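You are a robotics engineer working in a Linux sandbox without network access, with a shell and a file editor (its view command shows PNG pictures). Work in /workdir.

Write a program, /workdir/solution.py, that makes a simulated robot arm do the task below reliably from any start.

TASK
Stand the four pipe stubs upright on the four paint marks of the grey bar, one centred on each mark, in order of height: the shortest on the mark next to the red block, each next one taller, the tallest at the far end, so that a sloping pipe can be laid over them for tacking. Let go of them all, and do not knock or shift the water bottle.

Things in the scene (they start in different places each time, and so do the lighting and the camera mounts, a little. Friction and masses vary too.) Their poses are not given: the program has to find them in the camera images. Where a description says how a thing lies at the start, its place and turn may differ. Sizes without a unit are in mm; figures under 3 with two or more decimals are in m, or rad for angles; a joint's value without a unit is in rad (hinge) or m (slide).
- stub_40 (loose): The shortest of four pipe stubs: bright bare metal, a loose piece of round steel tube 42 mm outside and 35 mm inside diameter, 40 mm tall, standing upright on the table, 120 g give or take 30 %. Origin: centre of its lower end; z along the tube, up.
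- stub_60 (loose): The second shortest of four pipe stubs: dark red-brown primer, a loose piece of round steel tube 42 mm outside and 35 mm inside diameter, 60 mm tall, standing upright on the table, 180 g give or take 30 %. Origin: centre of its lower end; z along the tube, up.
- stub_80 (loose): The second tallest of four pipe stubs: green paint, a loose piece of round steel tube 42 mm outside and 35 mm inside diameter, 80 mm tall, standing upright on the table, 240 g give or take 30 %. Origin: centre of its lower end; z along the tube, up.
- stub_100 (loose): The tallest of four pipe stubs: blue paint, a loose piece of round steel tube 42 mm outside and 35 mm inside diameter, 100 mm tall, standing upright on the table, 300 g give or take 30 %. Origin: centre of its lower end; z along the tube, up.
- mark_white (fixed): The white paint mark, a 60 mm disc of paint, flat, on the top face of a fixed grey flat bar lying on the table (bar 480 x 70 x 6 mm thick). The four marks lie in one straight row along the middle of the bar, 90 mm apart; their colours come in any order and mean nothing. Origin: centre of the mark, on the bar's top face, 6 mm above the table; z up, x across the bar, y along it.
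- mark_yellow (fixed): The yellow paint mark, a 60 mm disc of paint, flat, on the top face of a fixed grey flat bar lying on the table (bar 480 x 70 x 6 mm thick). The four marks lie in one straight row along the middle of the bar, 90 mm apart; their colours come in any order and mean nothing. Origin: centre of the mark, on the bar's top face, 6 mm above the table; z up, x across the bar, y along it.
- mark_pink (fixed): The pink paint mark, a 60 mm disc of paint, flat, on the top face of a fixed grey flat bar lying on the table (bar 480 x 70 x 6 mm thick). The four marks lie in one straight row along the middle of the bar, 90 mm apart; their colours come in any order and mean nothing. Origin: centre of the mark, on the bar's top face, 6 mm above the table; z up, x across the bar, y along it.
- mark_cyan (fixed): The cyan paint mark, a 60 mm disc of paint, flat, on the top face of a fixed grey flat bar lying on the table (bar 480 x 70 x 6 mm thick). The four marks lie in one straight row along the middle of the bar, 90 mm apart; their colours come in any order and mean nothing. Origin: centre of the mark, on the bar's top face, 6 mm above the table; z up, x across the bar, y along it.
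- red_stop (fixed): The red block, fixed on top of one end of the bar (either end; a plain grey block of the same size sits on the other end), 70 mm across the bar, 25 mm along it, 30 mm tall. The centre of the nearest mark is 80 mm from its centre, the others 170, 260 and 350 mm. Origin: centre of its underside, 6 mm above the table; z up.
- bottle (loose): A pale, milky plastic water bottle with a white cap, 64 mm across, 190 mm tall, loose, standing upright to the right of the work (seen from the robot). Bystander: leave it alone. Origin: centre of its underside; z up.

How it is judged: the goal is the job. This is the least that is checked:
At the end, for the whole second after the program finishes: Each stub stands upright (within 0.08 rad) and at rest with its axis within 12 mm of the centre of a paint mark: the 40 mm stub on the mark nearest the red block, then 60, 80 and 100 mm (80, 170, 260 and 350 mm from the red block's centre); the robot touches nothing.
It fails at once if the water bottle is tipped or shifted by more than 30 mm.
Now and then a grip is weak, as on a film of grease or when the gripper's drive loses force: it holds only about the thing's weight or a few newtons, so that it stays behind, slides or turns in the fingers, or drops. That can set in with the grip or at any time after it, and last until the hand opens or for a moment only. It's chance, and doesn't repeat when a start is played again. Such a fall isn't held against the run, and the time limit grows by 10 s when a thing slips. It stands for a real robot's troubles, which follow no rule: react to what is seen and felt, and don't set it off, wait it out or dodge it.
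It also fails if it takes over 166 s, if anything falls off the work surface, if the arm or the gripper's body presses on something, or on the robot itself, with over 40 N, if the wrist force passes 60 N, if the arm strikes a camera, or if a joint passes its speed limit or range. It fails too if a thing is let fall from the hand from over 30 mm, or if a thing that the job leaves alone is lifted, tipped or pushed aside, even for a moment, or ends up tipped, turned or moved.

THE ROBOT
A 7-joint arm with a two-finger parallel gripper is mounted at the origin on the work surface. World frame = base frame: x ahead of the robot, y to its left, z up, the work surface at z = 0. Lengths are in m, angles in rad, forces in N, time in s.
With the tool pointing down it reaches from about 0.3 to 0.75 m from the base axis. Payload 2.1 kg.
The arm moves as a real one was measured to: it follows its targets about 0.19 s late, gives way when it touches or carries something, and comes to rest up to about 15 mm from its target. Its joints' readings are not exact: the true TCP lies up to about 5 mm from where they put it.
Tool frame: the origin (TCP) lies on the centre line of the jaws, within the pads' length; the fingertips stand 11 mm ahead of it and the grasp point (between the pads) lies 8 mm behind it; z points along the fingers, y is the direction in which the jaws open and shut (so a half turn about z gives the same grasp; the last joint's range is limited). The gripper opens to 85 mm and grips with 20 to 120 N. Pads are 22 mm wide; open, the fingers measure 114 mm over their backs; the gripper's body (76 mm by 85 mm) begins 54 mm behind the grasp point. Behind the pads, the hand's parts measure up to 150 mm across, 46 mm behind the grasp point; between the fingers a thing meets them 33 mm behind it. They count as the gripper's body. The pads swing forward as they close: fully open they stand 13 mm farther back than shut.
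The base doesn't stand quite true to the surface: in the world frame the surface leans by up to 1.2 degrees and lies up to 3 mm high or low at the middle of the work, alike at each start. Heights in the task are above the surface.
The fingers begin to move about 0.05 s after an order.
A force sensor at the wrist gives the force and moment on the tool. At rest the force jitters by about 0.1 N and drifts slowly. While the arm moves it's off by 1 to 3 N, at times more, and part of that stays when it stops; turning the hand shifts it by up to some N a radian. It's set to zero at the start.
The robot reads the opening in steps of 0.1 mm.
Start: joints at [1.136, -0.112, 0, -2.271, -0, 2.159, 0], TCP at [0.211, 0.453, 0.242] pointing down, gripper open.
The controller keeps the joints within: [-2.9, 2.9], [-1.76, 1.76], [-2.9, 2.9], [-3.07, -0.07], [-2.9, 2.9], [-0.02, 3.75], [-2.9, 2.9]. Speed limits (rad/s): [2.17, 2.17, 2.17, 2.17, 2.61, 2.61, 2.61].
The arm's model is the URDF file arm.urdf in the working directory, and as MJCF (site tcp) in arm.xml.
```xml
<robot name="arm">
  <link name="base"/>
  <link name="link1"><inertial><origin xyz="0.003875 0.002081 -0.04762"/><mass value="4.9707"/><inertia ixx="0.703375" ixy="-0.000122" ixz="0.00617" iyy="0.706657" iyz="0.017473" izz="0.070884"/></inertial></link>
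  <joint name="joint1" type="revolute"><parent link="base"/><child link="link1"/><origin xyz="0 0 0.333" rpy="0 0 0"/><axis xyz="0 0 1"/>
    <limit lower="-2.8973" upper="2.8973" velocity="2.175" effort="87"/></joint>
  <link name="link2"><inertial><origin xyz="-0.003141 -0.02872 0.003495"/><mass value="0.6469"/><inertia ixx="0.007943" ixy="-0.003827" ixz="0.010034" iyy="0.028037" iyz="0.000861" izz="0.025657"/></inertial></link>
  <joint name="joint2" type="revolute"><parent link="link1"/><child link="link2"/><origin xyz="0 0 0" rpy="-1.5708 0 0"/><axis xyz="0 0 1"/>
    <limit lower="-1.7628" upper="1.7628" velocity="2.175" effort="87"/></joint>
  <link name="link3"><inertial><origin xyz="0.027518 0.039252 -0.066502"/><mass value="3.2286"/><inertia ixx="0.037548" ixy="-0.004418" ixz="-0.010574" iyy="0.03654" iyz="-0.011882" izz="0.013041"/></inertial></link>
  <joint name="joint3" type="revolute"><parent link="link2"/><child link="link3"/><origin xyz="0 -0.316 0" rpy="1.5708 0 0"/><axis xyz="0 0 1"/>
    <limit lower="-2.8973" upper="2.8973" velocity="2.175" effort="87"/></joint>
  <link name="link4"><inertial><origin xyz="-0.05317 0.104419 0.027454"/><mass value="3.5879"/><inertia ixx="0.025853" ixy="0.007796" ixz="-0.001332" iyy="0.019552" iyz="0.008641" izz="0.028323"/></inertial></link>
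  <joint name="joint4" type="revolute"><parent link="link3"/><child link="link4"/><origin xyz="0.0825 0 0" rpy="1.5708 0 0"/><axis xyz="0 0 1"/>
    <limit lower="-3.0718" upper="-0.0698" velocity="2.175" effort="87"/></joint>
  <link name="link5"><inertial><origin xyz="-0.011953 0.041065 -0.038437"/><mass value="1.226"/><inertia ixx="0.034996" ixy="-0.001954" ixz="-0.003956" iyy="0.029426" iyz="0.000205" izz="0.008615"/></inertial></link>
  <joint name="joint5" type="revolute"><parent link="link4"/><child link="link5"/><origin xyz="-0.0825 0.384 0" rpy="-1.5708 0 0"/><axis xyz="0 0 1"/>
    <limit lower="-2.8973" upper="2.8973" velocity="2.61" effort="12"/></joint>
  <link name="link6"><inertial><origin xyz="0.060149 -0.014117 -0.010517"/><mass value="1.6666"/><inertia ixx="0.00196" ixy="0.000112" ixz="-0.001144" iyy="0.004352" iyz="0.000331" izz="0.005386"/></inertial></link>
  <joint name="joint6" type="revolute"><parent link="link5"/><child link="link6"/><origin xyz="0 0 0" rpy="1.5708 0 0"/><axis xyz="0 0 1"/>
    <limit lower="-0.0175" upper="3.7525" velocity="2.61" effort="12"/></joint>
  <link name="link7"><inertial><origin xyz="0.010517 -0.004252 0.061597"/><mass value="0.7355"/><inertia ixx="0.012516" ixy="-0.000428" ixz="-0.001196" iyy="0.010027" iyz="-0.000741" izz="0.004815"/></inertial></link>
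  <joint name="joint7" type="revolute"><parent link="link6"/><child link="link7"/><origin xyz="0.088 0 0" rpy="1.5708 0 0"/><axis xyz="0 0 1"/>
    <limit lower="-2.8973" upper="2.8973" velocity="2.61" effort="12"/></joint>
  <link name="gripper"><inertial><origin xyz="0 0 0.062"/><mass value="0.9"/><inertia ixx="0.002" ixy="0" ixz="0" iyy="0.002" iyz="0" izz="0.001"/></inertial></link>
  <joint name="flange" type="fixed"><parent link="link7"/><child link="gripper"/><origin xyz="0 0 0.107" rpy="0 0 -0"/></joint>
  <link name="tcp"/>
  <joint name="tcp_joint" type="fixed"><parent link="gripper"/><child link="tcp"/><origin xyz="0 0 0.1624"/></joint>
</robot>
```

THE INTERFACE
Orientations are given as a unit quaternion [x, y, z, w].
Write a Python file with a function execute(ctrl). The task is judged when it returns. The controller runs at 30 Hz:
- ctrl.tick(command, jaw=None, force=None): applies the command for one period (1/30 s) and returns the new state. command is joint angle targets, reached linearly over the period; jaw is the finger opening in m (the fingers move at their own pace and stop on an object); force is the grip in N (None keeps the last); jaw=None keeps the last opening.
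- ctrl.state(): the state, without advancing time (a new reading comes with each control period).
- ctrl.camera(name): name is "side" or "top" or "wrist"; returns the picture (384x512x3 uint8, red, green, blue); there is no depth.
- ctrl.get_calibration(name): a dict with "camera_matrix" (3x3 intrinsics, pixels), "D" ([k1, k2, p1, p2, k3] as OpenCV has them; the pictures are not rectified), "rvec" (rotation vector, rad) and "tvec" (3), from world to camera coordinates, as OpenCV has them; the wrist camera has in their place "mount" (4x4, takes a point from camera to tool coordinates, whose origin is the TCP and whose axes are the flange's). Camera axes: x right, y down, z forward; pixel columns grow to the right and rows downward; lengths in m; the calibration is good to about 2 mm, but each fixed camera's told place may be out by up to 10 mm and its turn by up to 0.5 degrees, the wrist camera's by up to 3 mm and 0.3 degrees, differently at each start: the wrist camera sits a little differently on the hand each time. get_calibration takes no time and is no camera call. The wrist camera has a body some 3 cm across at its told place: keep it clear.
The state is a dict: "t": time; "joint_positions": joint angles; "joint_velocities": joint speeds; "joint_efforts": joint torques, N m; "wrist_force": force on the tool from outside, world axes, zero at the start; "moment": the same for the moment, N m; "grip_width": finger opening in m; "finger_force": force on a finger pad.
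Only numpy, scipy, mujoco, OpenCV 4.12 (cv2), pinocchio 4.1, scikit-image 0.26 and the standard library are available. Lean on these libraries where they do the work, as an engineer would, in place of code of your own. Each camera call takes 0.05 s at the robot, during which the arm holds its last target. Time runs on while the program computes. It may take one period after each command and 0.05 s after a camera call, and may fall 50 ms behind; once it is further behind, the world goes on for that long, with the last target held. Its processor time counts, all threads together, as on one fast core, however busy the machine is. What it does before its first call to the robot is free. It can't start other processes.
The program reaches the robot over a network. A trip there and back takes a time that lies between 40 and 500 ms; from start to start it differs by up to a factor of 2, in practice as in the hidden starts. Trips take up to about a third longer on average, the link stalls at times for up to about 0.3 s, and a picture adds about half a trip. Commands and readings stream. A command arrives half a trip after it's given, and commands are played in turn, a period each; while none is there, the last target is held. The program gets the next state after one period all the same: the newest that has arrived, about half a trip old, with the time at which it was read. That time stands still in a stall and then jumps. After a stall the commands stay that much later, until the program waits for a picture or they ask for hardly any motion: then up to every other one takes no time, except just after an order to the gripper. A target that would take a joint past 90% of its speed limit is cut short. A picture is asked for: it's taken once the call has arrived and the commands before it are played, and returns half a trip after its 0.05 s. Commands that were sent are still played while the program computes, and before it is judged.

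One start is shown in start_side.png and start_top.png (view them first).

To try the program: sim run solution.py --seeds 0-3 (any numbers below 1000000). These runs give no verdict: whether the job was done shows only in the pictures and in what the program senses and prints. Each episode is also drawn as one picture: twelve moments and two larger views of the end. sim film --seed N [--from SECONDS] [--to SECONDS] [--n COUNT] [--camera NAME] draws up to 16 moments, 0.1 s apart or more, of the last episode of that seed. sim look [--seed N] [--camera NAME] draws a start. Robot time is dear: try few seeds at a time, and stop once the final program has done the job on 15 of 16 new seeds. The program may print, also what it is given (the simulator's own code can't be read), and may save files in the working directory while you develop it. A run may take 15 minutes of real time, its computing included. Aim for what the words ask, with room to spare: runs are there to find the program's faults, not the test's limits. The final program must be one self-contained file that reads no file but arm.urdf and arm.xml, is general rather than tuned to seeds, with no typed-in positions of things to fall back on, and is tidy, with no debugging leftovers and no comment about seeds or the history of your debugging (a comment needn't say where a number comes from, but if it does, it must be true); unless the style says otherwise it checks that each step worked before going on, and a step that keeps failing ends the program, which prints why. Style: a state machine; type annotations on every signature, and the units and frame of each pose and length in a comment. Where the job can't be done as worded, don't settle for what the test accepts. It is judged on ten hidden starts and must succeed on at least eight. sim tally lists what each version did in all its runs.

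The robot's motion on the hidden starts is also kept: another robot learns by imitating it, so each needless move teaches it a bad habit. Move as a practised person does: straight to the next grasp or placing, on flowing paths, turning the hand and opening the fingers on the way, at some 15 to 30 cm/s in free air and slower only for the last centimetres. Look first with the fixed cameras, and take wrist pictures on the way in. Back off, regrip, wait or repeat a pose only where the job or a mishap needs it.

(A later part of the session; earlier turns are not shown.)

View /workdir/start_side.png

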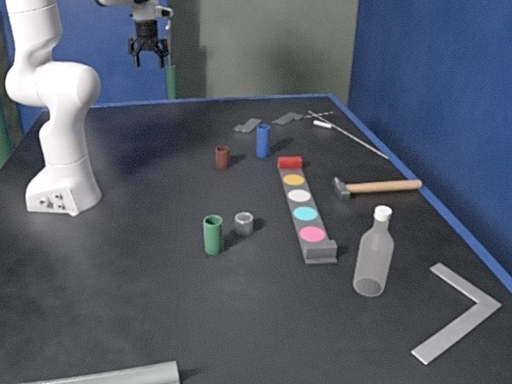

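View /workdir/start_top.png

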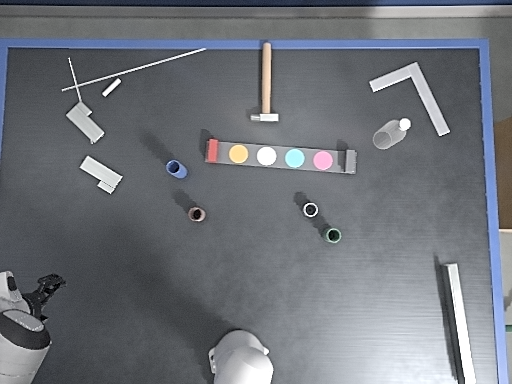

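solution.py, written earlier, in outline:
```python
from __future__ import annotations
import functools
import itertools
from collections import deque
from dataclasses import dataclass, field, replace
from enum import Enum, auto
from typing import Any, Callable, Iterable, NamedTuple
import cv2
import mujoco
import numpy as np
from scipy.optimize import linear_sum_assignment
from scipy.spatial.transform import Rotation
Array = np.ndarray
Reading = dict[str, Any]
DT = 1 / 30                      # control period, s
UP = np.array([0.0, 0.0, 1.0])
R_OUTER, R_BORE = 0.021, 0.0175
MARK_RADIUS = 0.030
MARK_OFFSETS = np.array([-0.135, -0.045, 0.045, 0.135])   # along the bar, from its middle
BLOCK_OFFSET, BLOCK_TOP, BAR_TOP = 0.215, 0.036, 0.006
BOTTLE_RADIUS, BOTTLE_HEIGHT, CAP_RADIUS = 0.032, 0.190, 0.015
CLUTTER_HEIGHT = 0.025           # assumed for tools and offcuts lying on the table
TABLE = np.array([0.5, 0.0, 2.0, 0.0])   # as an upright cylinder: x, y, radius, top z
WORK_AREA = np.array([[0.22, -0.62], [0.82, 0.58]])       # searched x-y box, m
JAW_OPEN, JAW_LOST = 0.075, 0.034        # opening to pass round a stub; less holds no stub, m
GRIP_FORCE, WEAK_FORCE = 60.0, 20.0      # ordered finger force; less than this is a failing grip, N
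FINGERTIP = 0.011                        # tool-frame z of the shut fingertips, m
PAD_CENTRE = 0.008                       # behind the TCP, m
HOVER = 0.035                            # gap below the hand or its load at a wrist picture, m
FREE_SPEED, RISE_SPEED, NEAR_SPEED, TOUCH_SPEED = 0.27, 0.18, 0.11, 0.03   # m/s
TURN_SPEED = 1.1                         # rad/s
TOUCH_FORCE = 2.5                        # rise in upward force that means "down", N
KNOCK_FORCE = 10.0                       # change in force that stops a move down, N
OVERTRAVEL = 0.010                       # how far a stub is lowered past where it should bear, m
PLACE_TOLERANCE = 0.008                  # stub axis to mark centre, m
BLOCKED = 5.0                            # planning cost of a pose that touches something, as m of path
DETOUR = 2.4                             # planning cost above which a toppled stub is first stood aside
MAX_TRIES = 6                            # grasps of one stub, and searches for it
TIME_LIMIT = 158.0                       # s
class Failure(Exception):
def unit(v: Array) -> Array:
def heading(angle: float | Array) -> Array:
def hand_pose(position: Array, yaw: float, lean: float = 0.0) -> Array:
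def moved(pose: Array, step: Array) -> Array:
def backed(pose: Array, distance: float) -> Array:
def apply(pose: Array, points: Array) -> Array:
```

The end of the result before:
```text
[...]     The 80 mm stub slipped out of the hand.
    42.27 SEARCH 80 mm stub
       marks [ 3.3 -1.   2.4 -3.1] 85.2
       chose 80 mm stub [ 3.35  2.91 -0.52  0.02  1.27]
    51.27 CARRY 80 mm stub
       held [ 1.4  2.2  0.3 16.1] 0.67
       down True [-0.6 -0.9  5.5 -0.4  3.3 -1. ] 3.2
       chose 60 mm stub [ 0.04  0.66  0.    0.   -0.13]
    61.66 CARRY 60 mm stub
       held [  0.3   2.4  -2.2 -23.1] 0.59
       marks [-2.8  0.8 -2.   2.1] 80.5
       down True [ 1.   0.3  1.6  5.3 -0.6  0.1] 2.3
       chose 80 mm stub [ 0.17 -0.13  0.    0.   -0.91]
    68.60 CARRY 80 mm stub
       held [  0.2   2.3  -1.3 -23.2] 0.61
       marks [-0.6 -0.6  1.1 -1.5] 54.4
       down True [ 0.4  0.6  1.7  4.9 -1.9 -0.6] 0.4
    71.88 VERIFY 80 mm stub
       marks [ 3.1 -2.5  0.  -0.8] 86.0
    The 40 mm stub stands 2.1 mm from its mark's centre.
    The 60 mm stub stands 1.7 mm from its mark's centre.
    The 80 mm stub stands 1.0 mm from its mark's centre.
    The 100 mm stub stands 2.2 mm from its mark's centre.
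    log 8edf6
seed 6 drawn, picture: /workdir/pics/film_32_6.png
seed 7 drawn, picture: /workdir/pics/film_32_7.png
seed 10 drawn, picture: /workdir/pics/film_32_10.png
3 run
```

```bash
cd /workdir; awk '/^seed 6: /,/26.81 CARRY/' o.txt | grep -e sight -e SEARCH -e RESURVEY -e LOCATE -e 'grip 0'; python3 - <<'E'
import pickle,cv2,numpy as np
ims=[]
for h,ts in (('801ee',(7.8,10.5,15.8,18.5,21.5,23,25,29)),('801ee',(47.6,66.3)),('5af7f',(47.5,62.8)),('8edf6',(43.3,49.5,55,60))):
    L=pickle.load(open(f'data/r_{h}.pkl','rb'))
    for t in ts: ims.append(min(L['pics'],key=lambda p:abs(p[2]['t']-t))[1])
cv2.imwrite('z.png',np.vstack([np.hstack(ims[i:i+4]) for i in range(0,len(ims),4)])[...,::-1])
E
```

View /workdir/z.png

```text
    2.44 LOCATE 60 mm stub
       sight 60 mm stub [530.2 369.6  30.2] [0. 0. 1.] 0.59 0.99
       grip 0.040319999999999995 60.51414955873042
    6.72 SEARCH 60 mm stub
       sight 40 mm stub [498.4 190.1  17.1] [0. 0. 1.] 0.72 0.79
       sight 60 mm stub [579.8   1.5  25.3] [1.   0.02 0.03] 0.48 0.89
       sight 60 mm stub [578.7   5.3  20.7] [ 1.   -0.04  0.07] 0.43 0.89
       sight 60 mm stub [532.8 146.6  22.8] [-0.5   0.87 -0.03] 0.35 0.99
       sight 60 mm stub [532.8 146.6  22.8] [-0.5   0.87 -0.03] 0.35 0.99
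    9.90 LOCATE 60 mm stub
       sight 60 mm stub [593.2   6.7  24.4] [ 1.   -0.03 -0.01] 0.51 0.86
       grip 0.0 0.0
    12.62 RESURVEY 60 mm stub
       sight 60 mm stub [539.  179.1  20.9] [-0.95  0.31 -0.  ] 0.52 1.0
       sight 60 mm stub [580.2 137.9  21.3] [-0.01  1.    0.04] 0.5 0.13
       sight 60 mm stub [576.4 137.6  21.3] [-0.04  1.    0.04] 0.48 0.16
       sight 60 mm stub [536.5 155.   21.6] [-0.54  0.84  0.03] 0.47 0.99
    16.14 SEARCH 60 mm stub
       sight 40 mm stub [500.1 190.9  17.1] [0. 0. 1.] 0.83 0.78
       sight 60 mm stub [540.9 165.6  22.5] [-0.92  0.39 -0.03] 0.49 1.0
       sight 60 mm stub [529.7 153.5  19. ] [-0.63  0.78 -0.  ] 0.47 1.0
       sight 60 mm stub [516.5 162.3  28.6] [0. 0. 1.] 0.43 1.0
       sight 60 mm stub [534.9 145.   18.7] [-0.73  0.68  0.01] 0.43 1.0
    21.07 LOCATE 60 mm stub
       sight 60 mm stub [530.8 151.4  21.5] [ 0.93 -0.36  0.02] 0.36 0.99
    21.54 SEARCH 60 mm stub
       sight 40 mm stub [499.4 190.2  16.5] [0. 0. 1.] 0.82 0.78
       sight 60 mm stub [542.  172.6  20.9] [-0.94  0.35  0.02] 0.49 0.08
       sight 60 mm stub [519.8 158.9  27.5] [0. 0. 1.] 0.46 1.0
       sight 60 mm stub [538.1 155.2  21.2] [-0.86  0.5   0.01] 0.46 1.0
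       sight 60 mm stub [549.4 125.9  20.3] [-0.63  0.77 -0.07] 0.44 0.99
    24.86 LOCATE 60 mm stub
       sight 60 mm stub [517.6 161.8  26.1] [0. 0. 1.] 0.51 0.99
       grip 0.041159999999999995 60.35684277769178
```

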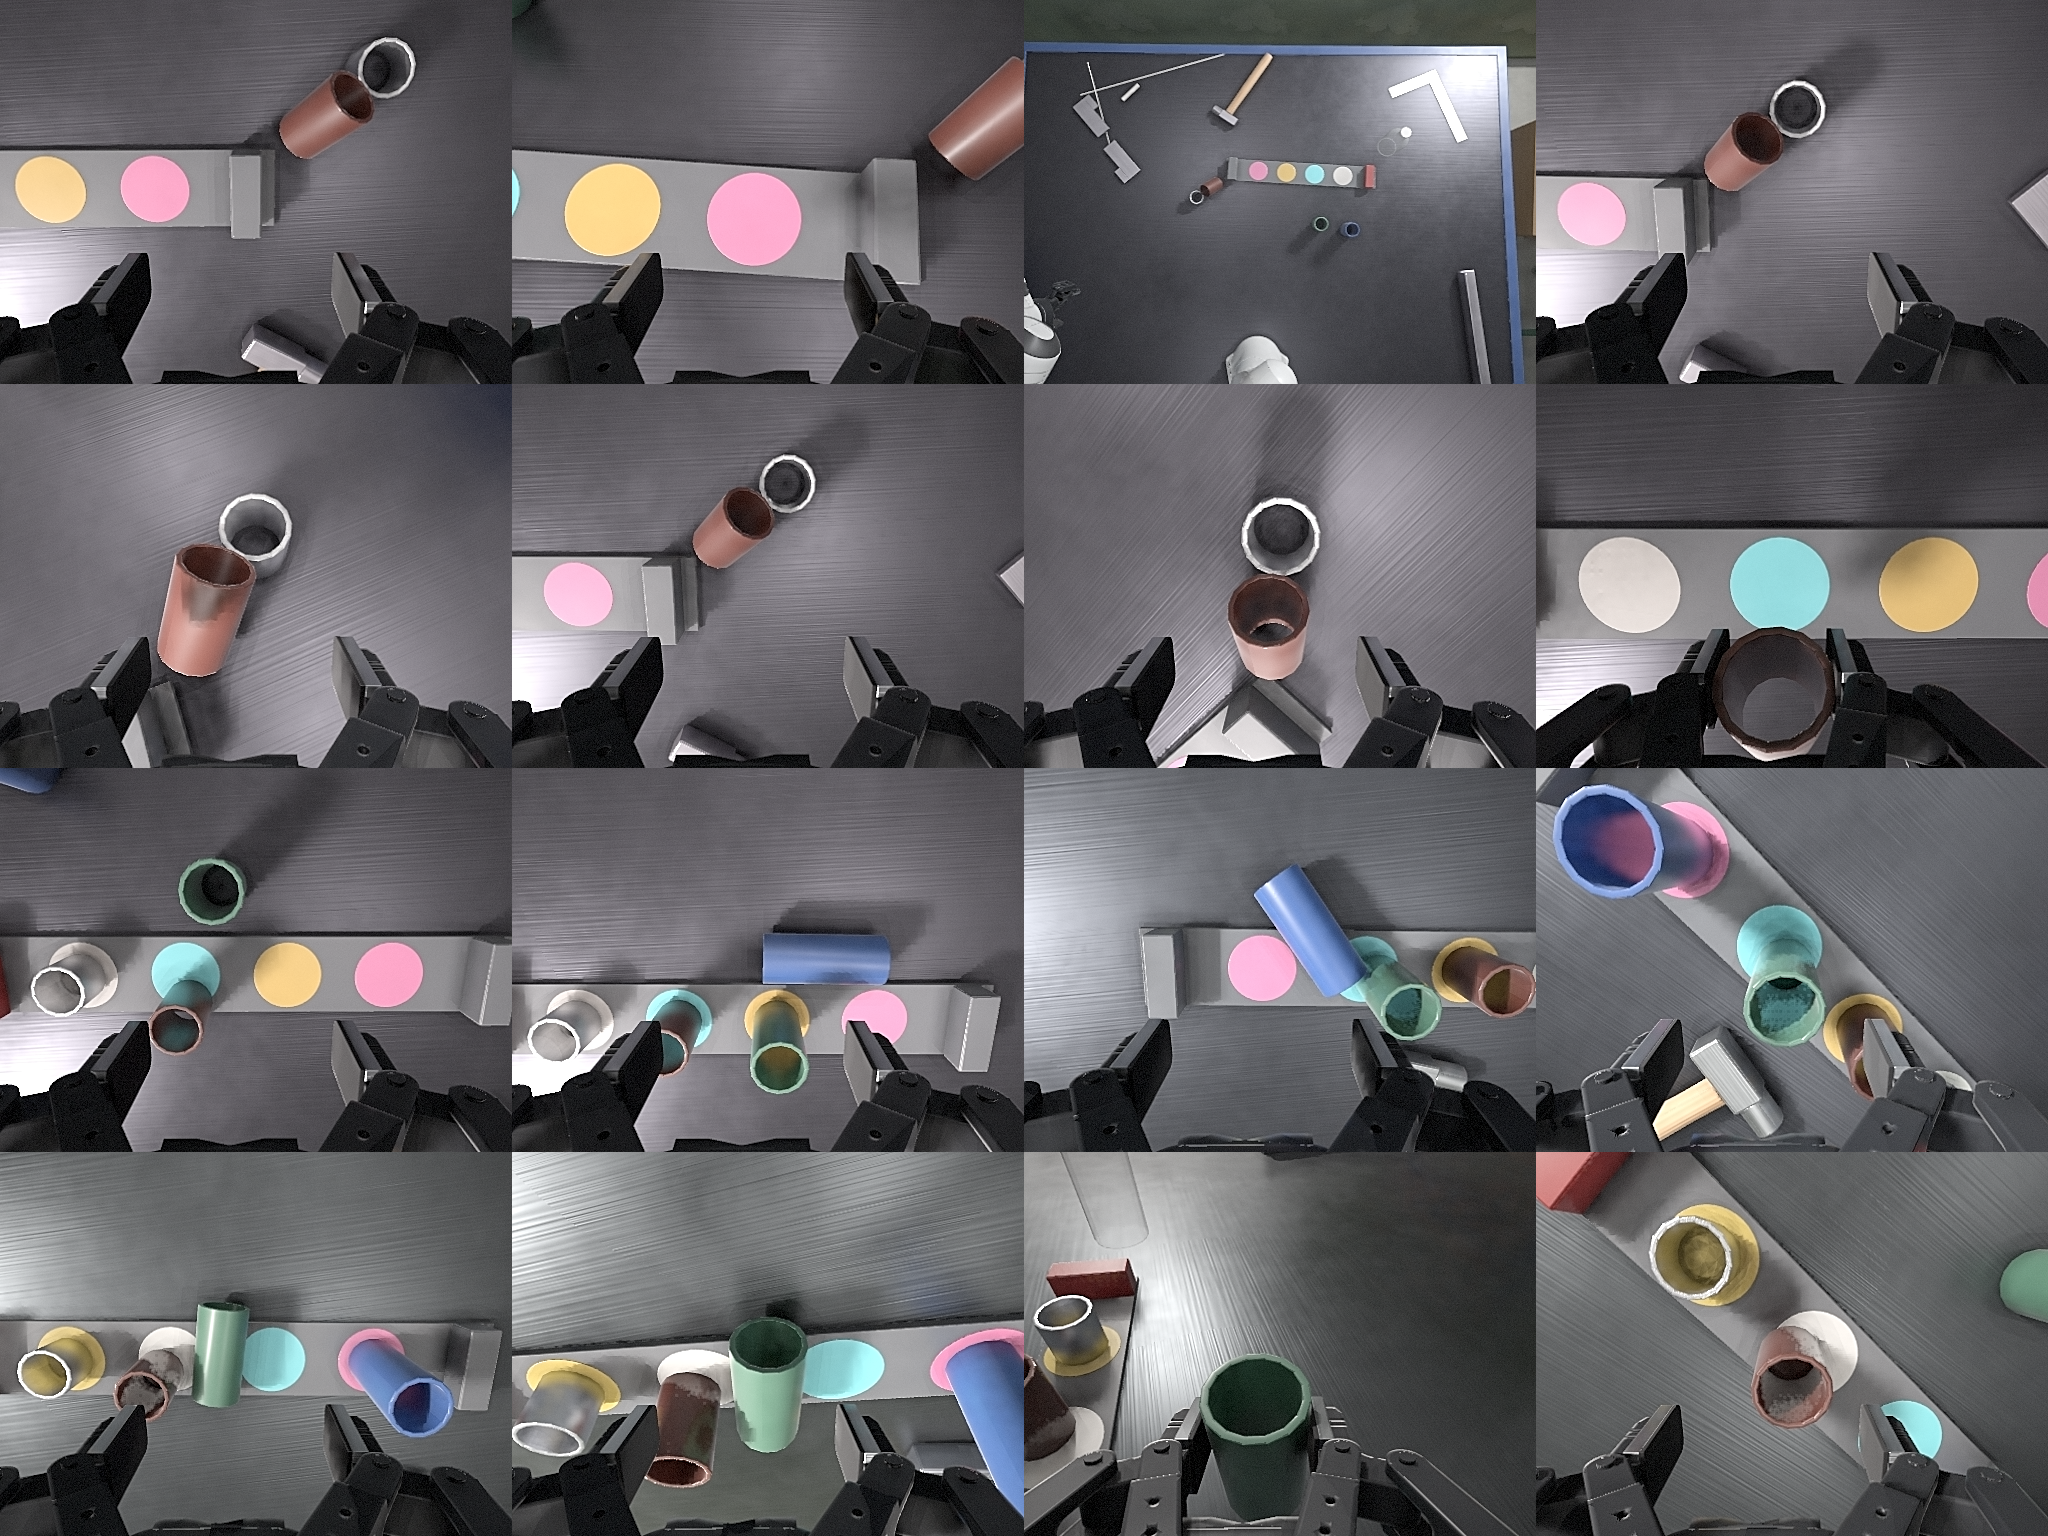

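```bash
cd /workdir; cp solution.py solution_dbg.txt; sed -i '/# DEV$/d' solution.py; cat > syn.py <<'E'
import numpy as np,pickle,time,sys,solution as S
from solution import *
cal=pickle.load(open('data/r_9e226.pkl','rb'))['cal']
class C:
    def __init__(s): s.q=np.array([1.136,-0.112,0,-2.271,0,2.159,0]);s.t=0;s.vmax=0;s.c=None
    def state(s): return dict(t=s.t,joint_positions=s.q,grip_width=.041,finger_force=60,wrist_force=np.zeros(3))
    def get_calibration(s,n): return cal[n]
    def tick(s,q,**k):
        if s.c is not None: s.vmax=max(s.vmax,(np.abs(q-s.c)*30/[2.17,2.17,2.17,2.17,2.61,2.61,2.61]).max())
        s.c=q;s.t+=DT;s.q=s.job.arm.joints;return s.state()
bad=0;T=[];V=[];W=[];CT=[]
for seed in range(int(sys.argv[1]),int(sys.argv[2])):
    r=np.random.default_rng(seed);c=C();j=Job(c);c.job=j
    j.bar=Bar(np.array([r.uniform(.56,.69),r.uniform(-.15,.15),.006]),np.pi/2+r.uniform(-.22,.22)+np.pi*r.integers(2))
    while 1:
        b=np.array([r.uniform(.5,.68),r.uniform(-.49,-.36)])
        if j.bar.distance(b)>.06:break
    j.fixtures=np.array([[*b,.04,.195]]);P=[]
    for s in j.stubs:
        while 1:
            p=np.array([r.uniform(.3,.6),r.uniform(-.42,.4)])
            if j.bar.distance(p)>.035 and p[0]<j.bar.middle[0] and np.linalg.norm(p-b)>.11 and all(np.linalg.norm(p-o)>.085 for o in P):break
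        P.append(p);s.centre=np.append(p,s.length/2)
    worst=0
    try:
        for k in range(4):
            t0=time.process_time();j.choose();CT.append(time.process_time()-t0);worst=max(worst,j.move.cost);j.approach();a=j.arm;st=j.stub
            g=st.grasp_pose(j.move.grasp);a.follow(glide([a.pose,g],[.11]));j.hold=Hold.of(st,g);j.rise=st.grasp_depth+.021
            j.carry();a.follow(glide([a.pose,j.placing_pose()],[.11]));st.centre=j.destination+UP*st.length/2;st.placed=True;j.rise=st.grasp_depth+.026
        j.travel(hand_pose(j.bar.middle+UP*.21,j.square_yaw))
    except Failure as e: bad+=1;print(seed,k,e,np.round(P,2).tolist(),j.bar.middle.round(2),j.index)
    T.append(c.t);V.append(c.vmax);W.append(worst)
print('bad',bad,'T',np.mean(T),'vmax',max(V),'worst',np.sort(W)[-5:],'choose',max(CT))
E
export OMP_NUM_THREADS=1; for i in 0 1 2 3; do python3 syn.py $((i*75)) $((i*75+75)) & done; wait
```

```bash
cd /workdir; sed -n '/^class Job/,$p' solution.py; awk 'length>120' solution.py; wc -l solution.py
```

```text
12 0 a move leaves the arm's reach [[0.5, -0.33], [0.3, 0.02], [0.33, -0.21], [0.43, -0.05]] [0.59 0.13 0.01] 1
bad 1 T 25.74088888888934 vmax 0.8288849248921788 worst [0.3573762  0.37975952 0.38200857 0.38200867 0.38810367] choose 0.12444867700000017
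166 3 a move leaves the arm's reach [[0.43, -0.3], [0.4, 0.35], [0.44, 0.16], [0.3, -0.02]] [ 0.65 -0.1   0.01] 3
bad 1 T 26.325333333333802 vmax 0.805903227447689 worst [0.32200843 0.32235988 0.34092944 0.3820085  0.3820086 ] choose 0.12609775099999965
265 0 a move leaves the arm's reach [[0.31, -0.06], [0.38, -0.25], [0.44, -0.32], [0.42, -0.11]] [ 0.6  -0.12  0.01] 0
bad 1 T 25.920000000000456 vmax 0.7228561698805854 worst [0.32810322 0.32810322 0.35810332 0.40457958 0.40593946] choose 0.12072230099999981
130 0 a move leaves the arm's reach [[0.3, -0.0], [0.51, -0.42], [0.42, 0.2], [0.51, -0.28]] [ 0.62 -0.13  0.01] 0
bad 1 T 25.817333333333792 vmax 0.7934828794547523 worst [0.3310796  0.33710341 0.34716952 0.35810357 0.39100877] choose 0.17921153099999998
```

```text
class Job:
    """The state machine: each state is a method that returns the next state."""

    def __init__(self, ctrl: Any) -> None:
        self.arm = Arm(ctrl)
        self.home = self.arm.pose             # leaves the top camera a clear view
        self.hand = hand_points(np.asarray(ctrl.get_calibration("wrist")["mount"])[:3, 3])
        self.stubs = make_stubs()
        self.index = 0                        # of the stub being handled, and of its mark
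        self.bar = Bar(np.zeros(3), 0.0)
        self.fixtures = np.zeros((0, 4))      # cylinders round the bottle and the clutter
        self.first_view: View | None = None   # from the top camera
        self.shift: Array | None = None       # wrist camera's fix less the top camera's, m
        self.rise = 0.0                       # straight up before the next move, to get clear, m
        self.move = Move(0.0, Grasp(0.0), 0.0)
        self.failed_grasps: list[Array] = []  # poses that the hand could not reach or grip in
        self.hold = Hold(np.zeros(3), 0.0)
        self.last_held = np.zeros(3)          # TCP when the stub was last known to be in the jaws

    @property
    def stub(self) -> Stub:
        return self.stubs[self.index]

    @property
    def square_yaw(self) -> float:
        """Jaws along the bar, with the camera on the robot's side."""
        return self.bar.angle % np.pi - np.pi / 2

    def run(self) -> None:
        state = State.SURVEY
        while state is not State.DONE:
            state = getattr(self, state.name.lower())()

    # Planning

    def obstacles(self, stubs: Iterable[Stub]) -> Array:
        """Cylinders round the given stubs, the end blocks, the bottle, clutter and the arm's base."""
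        return np.vstack([*(stub.cylinders() for stub in stubs), self.bar.cylinders(), self.fixtures,
                          [0.0, 0.0, 0.14, 0.5]])

    def others(self) -> Array:
        return self.obstacles(stub for stub in self.stubs if stub is not self.stub)

    def crowding(self, poses: list[Array], cylinders: Array) -> Array:
        """The cost of too little room round the hand at each pose, as m of path."""
        spine = np.array([backed(pose, distance)[:3, 3] for pose in poses for distance in (0, 0.12)])
        room = gaps(np.array(poses), self.hand, within(cylinders, spine, 0.11, 0.35)).min(axis=1, initial=1.0)
        cost = 1500 * np.maximum(0.022 - room, 0) ** 2 + BLOCKED * (room < 0)
        for failed in self.failed_grasps:
            cost += 2.0 * (np.abs(np.array(poses) - failed).max(axis=(1, 2)) < 0.2)
        return cost

    def plan_move(self, index: int, placed: frozenset[int]) -> Move:
        """The cheapest way to move a stub, supposing that those in `placed` are on their marks."""
        stub, marks = self.stubs[index], self.bar.marks
        rest = [replace(other, centre=marks[i] + UP * other.length / 2, axis=UP) if i in placed else other
                for i, other in enumerate(self.stubs) if i != index]
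        loose = np.vstack([other.cylinders() for other in rest])
        in_way = within(loose, np.linspace(stub.centre, marks[index], 20), R_OUTER + 0.02)
        on_mark = within(loose, marks[index][None], R_OUTER + 0.004)
        cylinders = self.obstacles(rest)
        plan = self.plan_upright if stub.standing else self.plan_righting
        move = plan(stub, marks[index] + UP * stub.length, cylinders)
        move = move._replace(cost=move.cost + 1.5 * in_way[:, 3].sum() + 3 * BLOCKED * len(on_mark))
        if stub.standing or move.cost < DETOUR:
            return move
        spot = self.free_spot(stub, cylinders)
        detour = self.plan_righting(stub, spot + UP * stub.length, cylinders)
        return min(move, detour._replace(cost=detour.cost + DETOUR / 2, spot=spot), key=lambda m: m.cost)

    def free_spot(self, stub: Stub, cylinders: Array) -> Array:
        """A roomy point of the table near a stub, in the middle of the arm's reach."""
        spots = np.array([radius * heading(angle) for radius, angle in
                          grid(np.linspace(0.42, 0.58, 5), np.linspace(-0.8, 0.8, 25))])
        room = (np.linalg.norm(spots[:, None, :2] - cylinders[:, :2], axis=2) - cylinders[:, 2]).min(axis=1)
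        room = np.minimum(np.minimum(room, 2 * self.bar.distance(spots)), 0.15)
        return spots[np.argmax(room - 0.1 * np.linalg.norm(spots - stub.centre, axis=1))]

    def plan_upright(self, stub: Stub, target: Array, cylinders: Array) -> Move:
        """Grasp and place a standing stub with the hand as square to the bar as room allows."""
        turns = np.radians(np.arange(-90, 91, 15))
        yaws = self.square_yaw + turns
        grasps = [stub.grasp_pose(Grasp(yaw)) for yaw in yaws]
        hold = Hold.of(stub, grasps[0])
        grasping = self.crowding(grasps, cylinders) + 0.05 * np.abs(turns)
        placing = self.crowding([hold.upright_pose(target, yaw) for yaw in yaws], cylinders) + 0.2 * np.abs(turns)
        return Move(grasping.min() + placing.min(), Grasp(yaws[grasping.argmin()]), yaws[placing.argmin()])

    def plan_righting(self, stub: Stub, target: Array, cylinders: Array) -> Move:
        """Grasp a lying stub with the hand leaning over one end, and set it down leaning the other way."""
        styles = [(np.pi / 4, 0.015), (np.pi / 6, 0.015), (np.pi / 6, stub.length / 2)]
        yaws = self.square_yaw + np.radians(np.arange(-180, 180, 20))
        options = []
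        for end, side, (lean, inset) in itertools.product((1, -1), (1, -1), styles):
            turned = replace(stub, axis=end * stub.axis)
            grasp = Grasp(float(np.arctan2(turned.axis[1], turned.axis[0])), side * lean, inset)
            pose = turned.grasp_pose(grasp)
            places = [Hold.of(turned, pose).upright_pose(target, yaw) for yaw in yaws]
            if apply(places[0], self.hand)[:, 2].min() < target[2] - stub.length:
                continue
            # Preferred: the same end up as before, the camera above the hand, and an even lean.
            costs = (self.crowding([pose, backed(pose, 0.025)], cylinders).max() + self.crowding(places, cylinders)
                     + 1.0 * (end < 0) + 0.2 * (side < 0) + np.pi / 4 - lean)
            for cost, yaw, place in zip(costs, yaws, places):
                turning = np.linalg.norm(twist(pose, self.arm.pose)[3:]) + np.linalg.norm(twist(place, pose)[3:])
                options.append((Move(cost + 0.1 * turning, grasp, yaw), pose, place))
        best = Move(np.inf, Grasp(0.0), 0.0)
        for move, pose, place in sorted(options, key=lambda option: option[0].cost)[:80]:
            if move.cost + 0.4 > best.cost:
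                break
            above = moved(pose, UP * 0.07)
            cost = move.cost + 0.08 * self.arm.effort([above, pose, above, moved(place, UP * 0.07), place,
                                                       hand_pose(target + UP * 0.07, self.square_yaw)])
            if cost < best.cost:
                best = move._replace(cost=cost)
        return best

    def route(self, goal: Array, cylinders: Array, points: Array) -> Array:
        """The shortest clear path to a pose: up by `rise`, then over or round what is in the way."""
        start = self.arm.pose
        clear = moved(start, UP * self.rise)
        self.rise = 0.0
        line = goal[:3, 3] - clear[:3, 3]
        sideways = unit(np.cross(UP, line))
        halfway = stepped(clear, twist(goal, clear)[None] / 2)[0]
        lowest = min(apply(pose, points)[:, 2].min() for pose in (start, goal))
        cylinders = within(cylinders, np.linspace(start[:3, 3], goal[:3, 3], 8), 0.25, 0.5)
        cylinders = np.vstack([cylinders[cylinders[:, 3] > min(lowest - 0.01, CLUTTER_HEIGHT)], TABLE])
        # Where an end of the path is itself close to a thing, the path may come about as close.
        ends = gaps(np.array([start, goal]), points, cylinders).min(axis=0)
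        margins = np.minimum(np.where(cylinders[:, 3] > 0.038, 0.020, 0.008), ends - 0.004)

        rises = [0, 0.02, 0.04, 0.07, 0.10, 0.14, 0.19]
        options = grid(rises, rises, [0, -0.035, 0.035, -0.07, 0.07])
        lengths = (np.hypot(np.linalg.norm(line[:2]), 2 * options[:, 2]) + 0.8 * options[:, :2].sum(axis=1)
                   + 0.3 * np.abs(options[:, 2]) + 0.3 * np.abs(line[2] + options[:, 1] - options[:, 0]))
        for first, last, bow in options[np.argsort(lengths)]:
            path = glide([start, moved(clear, UP * first), moved(halfway, UP * (first + last) / 2 + sideways * bow),
                          moved(goal, UP * last), goal], [RISE_SPEED, FREE_SPEED, FREE_SPEED, RISE_SPEED])
            if np.all(gaps(path[::3], points, cylinders) > margins):
                return path
        raise Failure("there is no clear way for the hand")

    # Acting and sensing

    def travel(self, goal: Array) -> None:
        """Take the empty hand to a pose, opening it on the way."""
        self.arm.load = 0.0
        self.arm.jaw(JAW_OPEN)
        self.arm.follow(self.route(goal, self.obstacles(self.stubs), self.hand))

    def empty(self) -> bool:
        """Whether the fingers have shut on nothing; notes where the hand last held the stub."""
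        if self.arm.reading["grip_width"] < JAW_LOST:
            return True
        self.last_held = self.arm.measured[:3, 3]
        return False

    def weak(self) -> bool:
        return bool(self.arm.reading["finger_force"] < WEAK_FORCE)

    def close_jaws(self) -> bool:
        """Close the fingers until they stop; return whether they hold a stub."""
        widths: dict[float, float] = {}

        def stopped() -> bool:
            widths[self.arm.reading["t"]] = self.arm.reading["grip_width"]
            last = list(widths.values())[-3:]
            return len(last) == 3 and last[2] < JAW_OPEN - 0.01 and last[0] - last[2] < 0.0015

        self.arm.jaw(0.0)
        self.arm.wait(2.0, stopped)
        return bool(abs(self.arm.reading["grip_width"] - 2 * R_OUTER) < 0.005)

    def open_jaws(self) -> None:
        """Stop pressing and open the fingers; the next move then starts straight up."""
        arm = self.arm
        arm.load = 0.0
        arm.jaw(JAW_OPEN)
        arm.follow(glide([arm.pose, moved(arm.pose, UP * max(arm.measured[2, 3] - arm.pose[2, 3], 0))],
                         [NEAR_SPEED], 0.15), learn=False)
        if not arm.wait(2.0, lambda: arm.reading["grip_width"] > 2 * R_OUTER + 0.006):
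            raise Failure("the fingers do not open")
        self.rise = max(self.stub.cylinders()[:, 3].max() - arm.pose[2, 3] + FINGERTIP + 0.015, 0)

    def lost(self) -> State:
        """The stub has left the jaws: it has stayed behind, or fallen about where the hand then was."""
        print(f"The {self.stub.name} slipped out of the hand.")
        self.rise = 0.015
        if np.linalg.norm((self.last_held - self.stub.top)[:2]) < 0.025:
            return State.APPROACH
        self.stub.centre, self.stub.axis = np.append(self.last_held[:2], self.stub.length / 2), UP
        return State.SEARCH

    def find_again(self, view: View, box: Array, before: View | None, least: float) -> Stub | None:
        """The stub, standing or lying anywhere in an x-y box where nothing else is."""
        stub, taken = self.stub, self.others()

        def free(point: Array) -> bool:
            return view.shows(point) and len(within(taken, point[None], 0.008)) == 0

        upright = replace(stub, centre=np.append(stub.centre[:2], stub.length / 2), axis=UP)
        sightings = fit_standing(view, upright, box, 8)
        for spot in filter(free, blobs(view, stub, box, before)):
            sightings.append(fit_lying(view, stub, spot[None], np.arange(18) * np.pi / 18))
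        # Paint marks and tools can mimic an outline, so a sighting near the expected place is preferred.
        found = believable(view, [
            Sighting(seen, outline - 0.6 * min(np.linalg.norm((seen.centre - stub.centre)[:2]), 0.1))
            for seen, outline in sightings if free(seen.centre)], least)
        if found is not None and not found.standing and found.axis @ (found.centre - stub.centre) < 0:
            found.axis = -found.axis          # it toppled away from where it came down
        return found

    def off_mark(self, index: int) -> float:
        return float(np.linalg.norm((self.stubs[index].centre - self.bar.marks[index])[:2]))

    def check(self, view: View, index: int) -> bool:
        """Whether a stub still stands about where it should; notes where, and if it is off its mark."""
        stub = self.stubs[index]
        seen = believable(view, fit_standing(view, stub, box_round(stub.centre, 0.06), 2), 0.38)
        if seen is not None:
            stub.centre = seen.centre
            stub.placed = stub.placed and self.off_mark(index) < PLACE_TOLERANCE
        return seen is not None

    # States

    def survey(self) -> State:
        """Find everything with the fixed cameras."""
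        for _ in range(3):
            top, side = self.arm.look("top"), self.arm.look("side")
            bar, stubs = find_bar(top), find_stubs(top)
            cap = None if bar is None else find_bottle(top, side, bar)
            if bar is not None and stubs is not None and cap is not None:
                self.bar, self.stubs, self.first_view = bar, stubs, top
                self.fixtures = np.vstack([[*cap[:2], BOTTLE_RADIUS + 0.008, BOTTLE_HEIGHT + 0.005],
                                           find_clutter(top, bar, stubs)])
                return State.CHOOSE
        raise Failure("the fixed cameras do not show the bar, the four stubs and the bottle")

    def choose(self) -> State:
        """Pick the next stub: a toppled one if it can be had, else the first of the best order."""
        waiting = [i for i, stub in enumerate(self.stubs) if not stub.placed]
        if not waiting:
            return State.VERIFY
        standing = [i for i in waiting if self.stubs[i].standing]
        plan = functools.cache(self.plan_move)

        def cost(order: tuple[int, ...]) -> float:
            """Shortest first leaves most room, so each pair out of that order costs a little."""
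            total = 0.1 * sum(a > b for a, b in itertools.combinations(order, 2))
            position = self.arm.pose[:3, 3]
            for count, index in enumerate(order):
                total += plan(index, frozenset(order[:count])).cost
                total += np.linalg.norm((self.stubs[index].centre - position)[:2])
                position = self.bar.marks[index]
            return total

        choices = [i for i in waiting if i not in standing] + list(min(itertools.permutations(standing), key=cost)[:1])
        self.index = min(choices, key=lambda index: max(plan(index, frozenset()).cost, BLOCKED))
        self.move = plan(self.index, frozenset())
        if self.move.cost > 3 * BLOCKED:
            if self.arm.pose[2, 2] > -0.99:
                return State.SEARCH           # more may be in reach once the hand is upright
            raise Failure(f"the {self.stub.name} is out of the hand's reach, or its mark is taken")
        if not self.stub.standing and self.stub.axis @ heading(self.move.grasp.yaw) < 0:
            self.stub.axis = -self.stub.axis
        return State.APPROACH

    def approach(self) -> State:
        """Bring the hand up to the stub, lined up for the grasp."""
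        self.travel(backed(self.stub.grasp_pose(self.move.grasp), self.stub.grasp_depth + HOVER))
        return State.LOCATE

    def locate(self) -> State:
        """Fix the stub's place with the wrist camera; the first fix also corrects the survey."""
        stub, view = self.stub, self.arm.look("wrist")
        if stub.standing:
            sightings = fit_standing(view, stub, box_round(stub.centre, 0.05), 1)
        else:
            sightings = [fit_lying(view, stub, stub.centre[None], self.move.grasp.yaw + np.arange(-3, 4) * 0.1)]
        seen = believable(view, sightings, 0.40)
        if seen is None:
            print(f"The {stub.name} is not where it was.")
            return State.SEARCH
        if self.shift is None:
            self.shift = (seen.centre - stub.centre) * [1, 1, 0]
            self.bar.middle = self.bar.middle + self.shift
            self.fixtures[:, :2] += self.shift[:2]
            self.first_view.shift(self.shift)
            for other in self.stubs:
                other.centre = other.centre + self.shift
        self.stubs[self.index] = seen
        return State.GRASP

    def grasp(self) -> State:
        """Come in round the stub and grip its upper end."""
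        arm, stub = self.arm, self.stub
        stub.tries += 1
        if stub.tries > MAX_TRIES:
            raise Failure(f"the {stub.name} is not on its mark after {MAX_TRIES} grasps")
        goal = stub.grasp_pose(self.move.grasp)
        rest = arm.reading["wrist_force"]
        lined_up = backed(goal, np.clip(twist(goal, arm.pose)[:3] @ goal[:3, 2], 0, stub.grasp_depth + 0.012))
        arrived = arm.follow(glide([arm.pose, lined_up, goal], [NEAR_SPEED] * 2, 0.4),
                             lambda: np.linalg.norm(arm.reading["wrist_force"] - rest) > KNOCK_FORCE)
        if not (arrived and self.close_jaws()):
            print(f"The fingers did not get round the {stub.name}.")
            self.failed_grasps.append(goal)
            self.open_jaws()
            return State.RESURVEY if arrived and not stub.standing else State.SEARCH
        top, pitch = Hold.of(stub, arm.measured)
        self.hold = Hold(top * [1, 0, 1], pitch)      # the jaws centre it
        self.rise = stub.grasp_depth + FINGERTIP + 0.010
        return State.CARRY

    @property
    def destination(self) -> Array:
        """Where the centre of the stub's lower end is to go."""
        return self.bar.marks[self.index] if self.move.spot is None else self.move.spot

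    def placing_pose(self) -> Array:
        """The hand's pose with the gripped stub upright at its destination."""
        return self.hold.upright_pose(self.destination + UP * self.stub.length, self.move.place_yaw)

    def deliver(self, stop: Callable[[], bool]) -> bool:
        """Bring the gripped stub over its destination, unless `stop` comes true."""
        arm = self.arm
        points = np.vstack([self.hand, self.hold.points(self.stub.length)])
        path = self.route(moved(self.placing_pose(), UP * HOVER), self.others(), points)
        arm.load = self.stub.weight
        return arm.follow(path, stop)

    def carry(self) -> State:
        """Lift the stub and carry it, feeling the grip all the way."""
        return State.SET_DOWN if self.deliver(lambda: self.empty() or self.weak()) else State.REGRIP

    def regrip(self) -> State:
        """The grip has failed: put the stub down at once where there is room, and take it afresh."""
        arm, stub = self.arm, self.stub
        if self.empty():
            return self.lost()
        print(f"The grip on the {stub.name} has gone weak.")
        if np.linalg.norm((arm.pose[:3, 3] - stub.top)[:2]) > 0.03:
            below = replace(stub, centre=np.append(arm.pose[:2, 3], stub.centre[2]))
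            grasp = Grasp(float(np.arctan2(arm.pose[1, 0], arm.pose[0, 0])))
            if not (stub.standing and self.bar.distance(below.centre) > R_OUTER + 0.008
                    and len(within(self.others(), below.centre[None], R_OUTER + 0.02)) == 0
                    and self.crowding([below.grasp_pose(grasp)], self.others())[0] < 0.3):
                return State.SET_DOWN if self.deliver(self.empty) else self.lost()
            stub.centre, self.move = below.centre, self.move._replace(grasp=grasp)
        goal = stub.grasp_pose(self.move.grasp)
        rest = arm.reading["wrist_force"][2]
        arm.follow(glide([arm.pose, moved(goal, UP * (arm.pose[2, 3] - goal[2, 3]) / 2), goal], [NEAR_SPEED] * 2, 0.3),
                   lambda: self.empty() or arm.reading["wrist_force"][2] - rest > KNOCK_FORCE, learn=False)
        if self.empty():
            return self.lost()
        self.open_jaws()
        return State.LOCATE

    def set_down(self) -> State:
        """See where the mark is and how the stub sits in the jaws; lower the stub until it bears."""
        arm, stub = self.arm, self.stub
        view = arm.look("wrist")
        hanging = arm.reading["wrist_force"][2]
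        for _ in range(3):
            if self.empty():
                return self.lost()
            self.hold = fit_held(view, arm.measured, stub.length, self.hold) or self.hold
            if self.move.spot is None:
                self.bar = fit_marks(view, self.bar, self.index, 25) or self.bar
            if self.lower(self.placing_pose(), hanging):
                stub.centre, stub.axis = self.destination + UP * stub.length / 2, UP
                return State.RELEASE
            view = arm.look("wrist")
        raise Failure(f"the {stub.name} does not come to bear where it should")

    def lower(self, goal: Array, hanging: float) -> bool:
        """Go down to a pose and slowly past it; return whether the stub came to bear about there.

        `hanging` is the upward wrist force (N) with the stub in the air.
        """
        arm = self.arm

        def there() -> bool:
            return bool(arm.measured[2, 3] < goal[2, 3] + 0.012)

        def bearing(force: float = TOUCH_FORCE) -> bool:
            return bool(arm.reading["wrist_force"][2] - hanging > (force if there() else KNOCK_FORCE / 2))

        def stop() -> bool:
            return self.empty() or bearing()

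        above = moved(goal, UP * np.clip(arm.pose[2, 3] - goal[2, 3], 0.005, 0.014))
        path = glide([arm.pose, above, moved(goal, UP * 0.005), moved(goal, -UP * OVERTRAVEL)],
                     [NEAR_SPEED, NEAR_SPEED, TOUCH_SPEED], 0.4)
        # A weak grip cannot press the stub down, but the bar still takes its weight.
        down = (not arm.follow(path, stop, learn=False) or arm.wait(0.8, stop)
                or bearing(self.stub.weight / 2) or self.weak())
        return down and there() and not self.empty()

    def release(self) -> State:
        self.open_jaws()
        self.stub.placed = self.move.spot is None
        return State.CHOOSE

    def verify(self) -> State:
        """Draw back to where the wrist camera shows the whole row, and check each stub."""
        self.travel(hand_pose(self.bar.middle + UP * 0.21, self.square_yaw))
        view = self.arm.look("wrist")
        self.bar = fit_marks(view, self.bar, 1, 40) or self.bar
        for index, (stub, mark) in enumerate(zip(self.stubs, self.bar.marks)):
            stub.centre = mark + UP * stub.length / 2
            if not self.check(view, index):
                print(f"The {stub.name} does not stand on its mark.")
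                stub.placed, self.index = False, index
                return State.SEARCH
            print(f"The {stub.name} stands {1e3 * self.off_mark(index):.1f} mm from its mark's centre.")
        return State.DONE if all(stub.placed for stub in self.stubs) else State.CHOOSE

    def search(self) -> State:
        """Look for the stub with the wrist camera, from above where it should be."""
        stub = self.stub
        stub.searches += 1
        if stub.searches > MAX_TRIES:
            raise Failure(f"the {stub.name} has gone astray {MAX_TRIES} times")
        spot = np.append(stub.centre[:2], 0.18) + 0.02 * heading(self.square_yaw)
        if len(within(self.fixtures[:1], spot[None], 0.09)):
            spot[2] = BOTTLE_HEIGHT + 0.04
        self.travel(hand_pose(spot, self.square_yaw))
        view = self.arm.look("wrist")
        self.bar = fit_marks(view, self.bar, self.index, 40) or self.bar
        for index, other in enumerate(self.stubs):
            if other is not stub and other.standing and view.shows(other.top):
                self.check(view, index)       # the falling stub may have knocked it
        seen = self.find_again(view, box_round(stub.centre, 0.14), None, 0.40)
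        if seen is None:
            return State.RESURVEY
        self.stubs[self.index] = seen
        seen.placed = seen.standing and self.off_mark(self.index) < PLACE_TOLERANCE / 2
        return State.CHOOSE

    def resurvey(self) -> State:
        """Clear the top camera's view and look for the stub all over the table."""
        self.travel(self.home)
        view = self.arm.look("top")
        if self.shift is not None:
            view.shift(self.shift)
        seen = self.find_again(view, WORK_AREA, self.first_view, 0.25)
        if seen is None:
            raise Failure(f"no camera shows the {self.stub.name}")
        self.stubs[self.index] = seen
        return State.SEARCH


def execute(ctrl: Any) -> None:
    try:
        Job(ctrl).run()
    except Failure as reason:
        print(f"Stopped: {reason}.")
1220 solution.py
```

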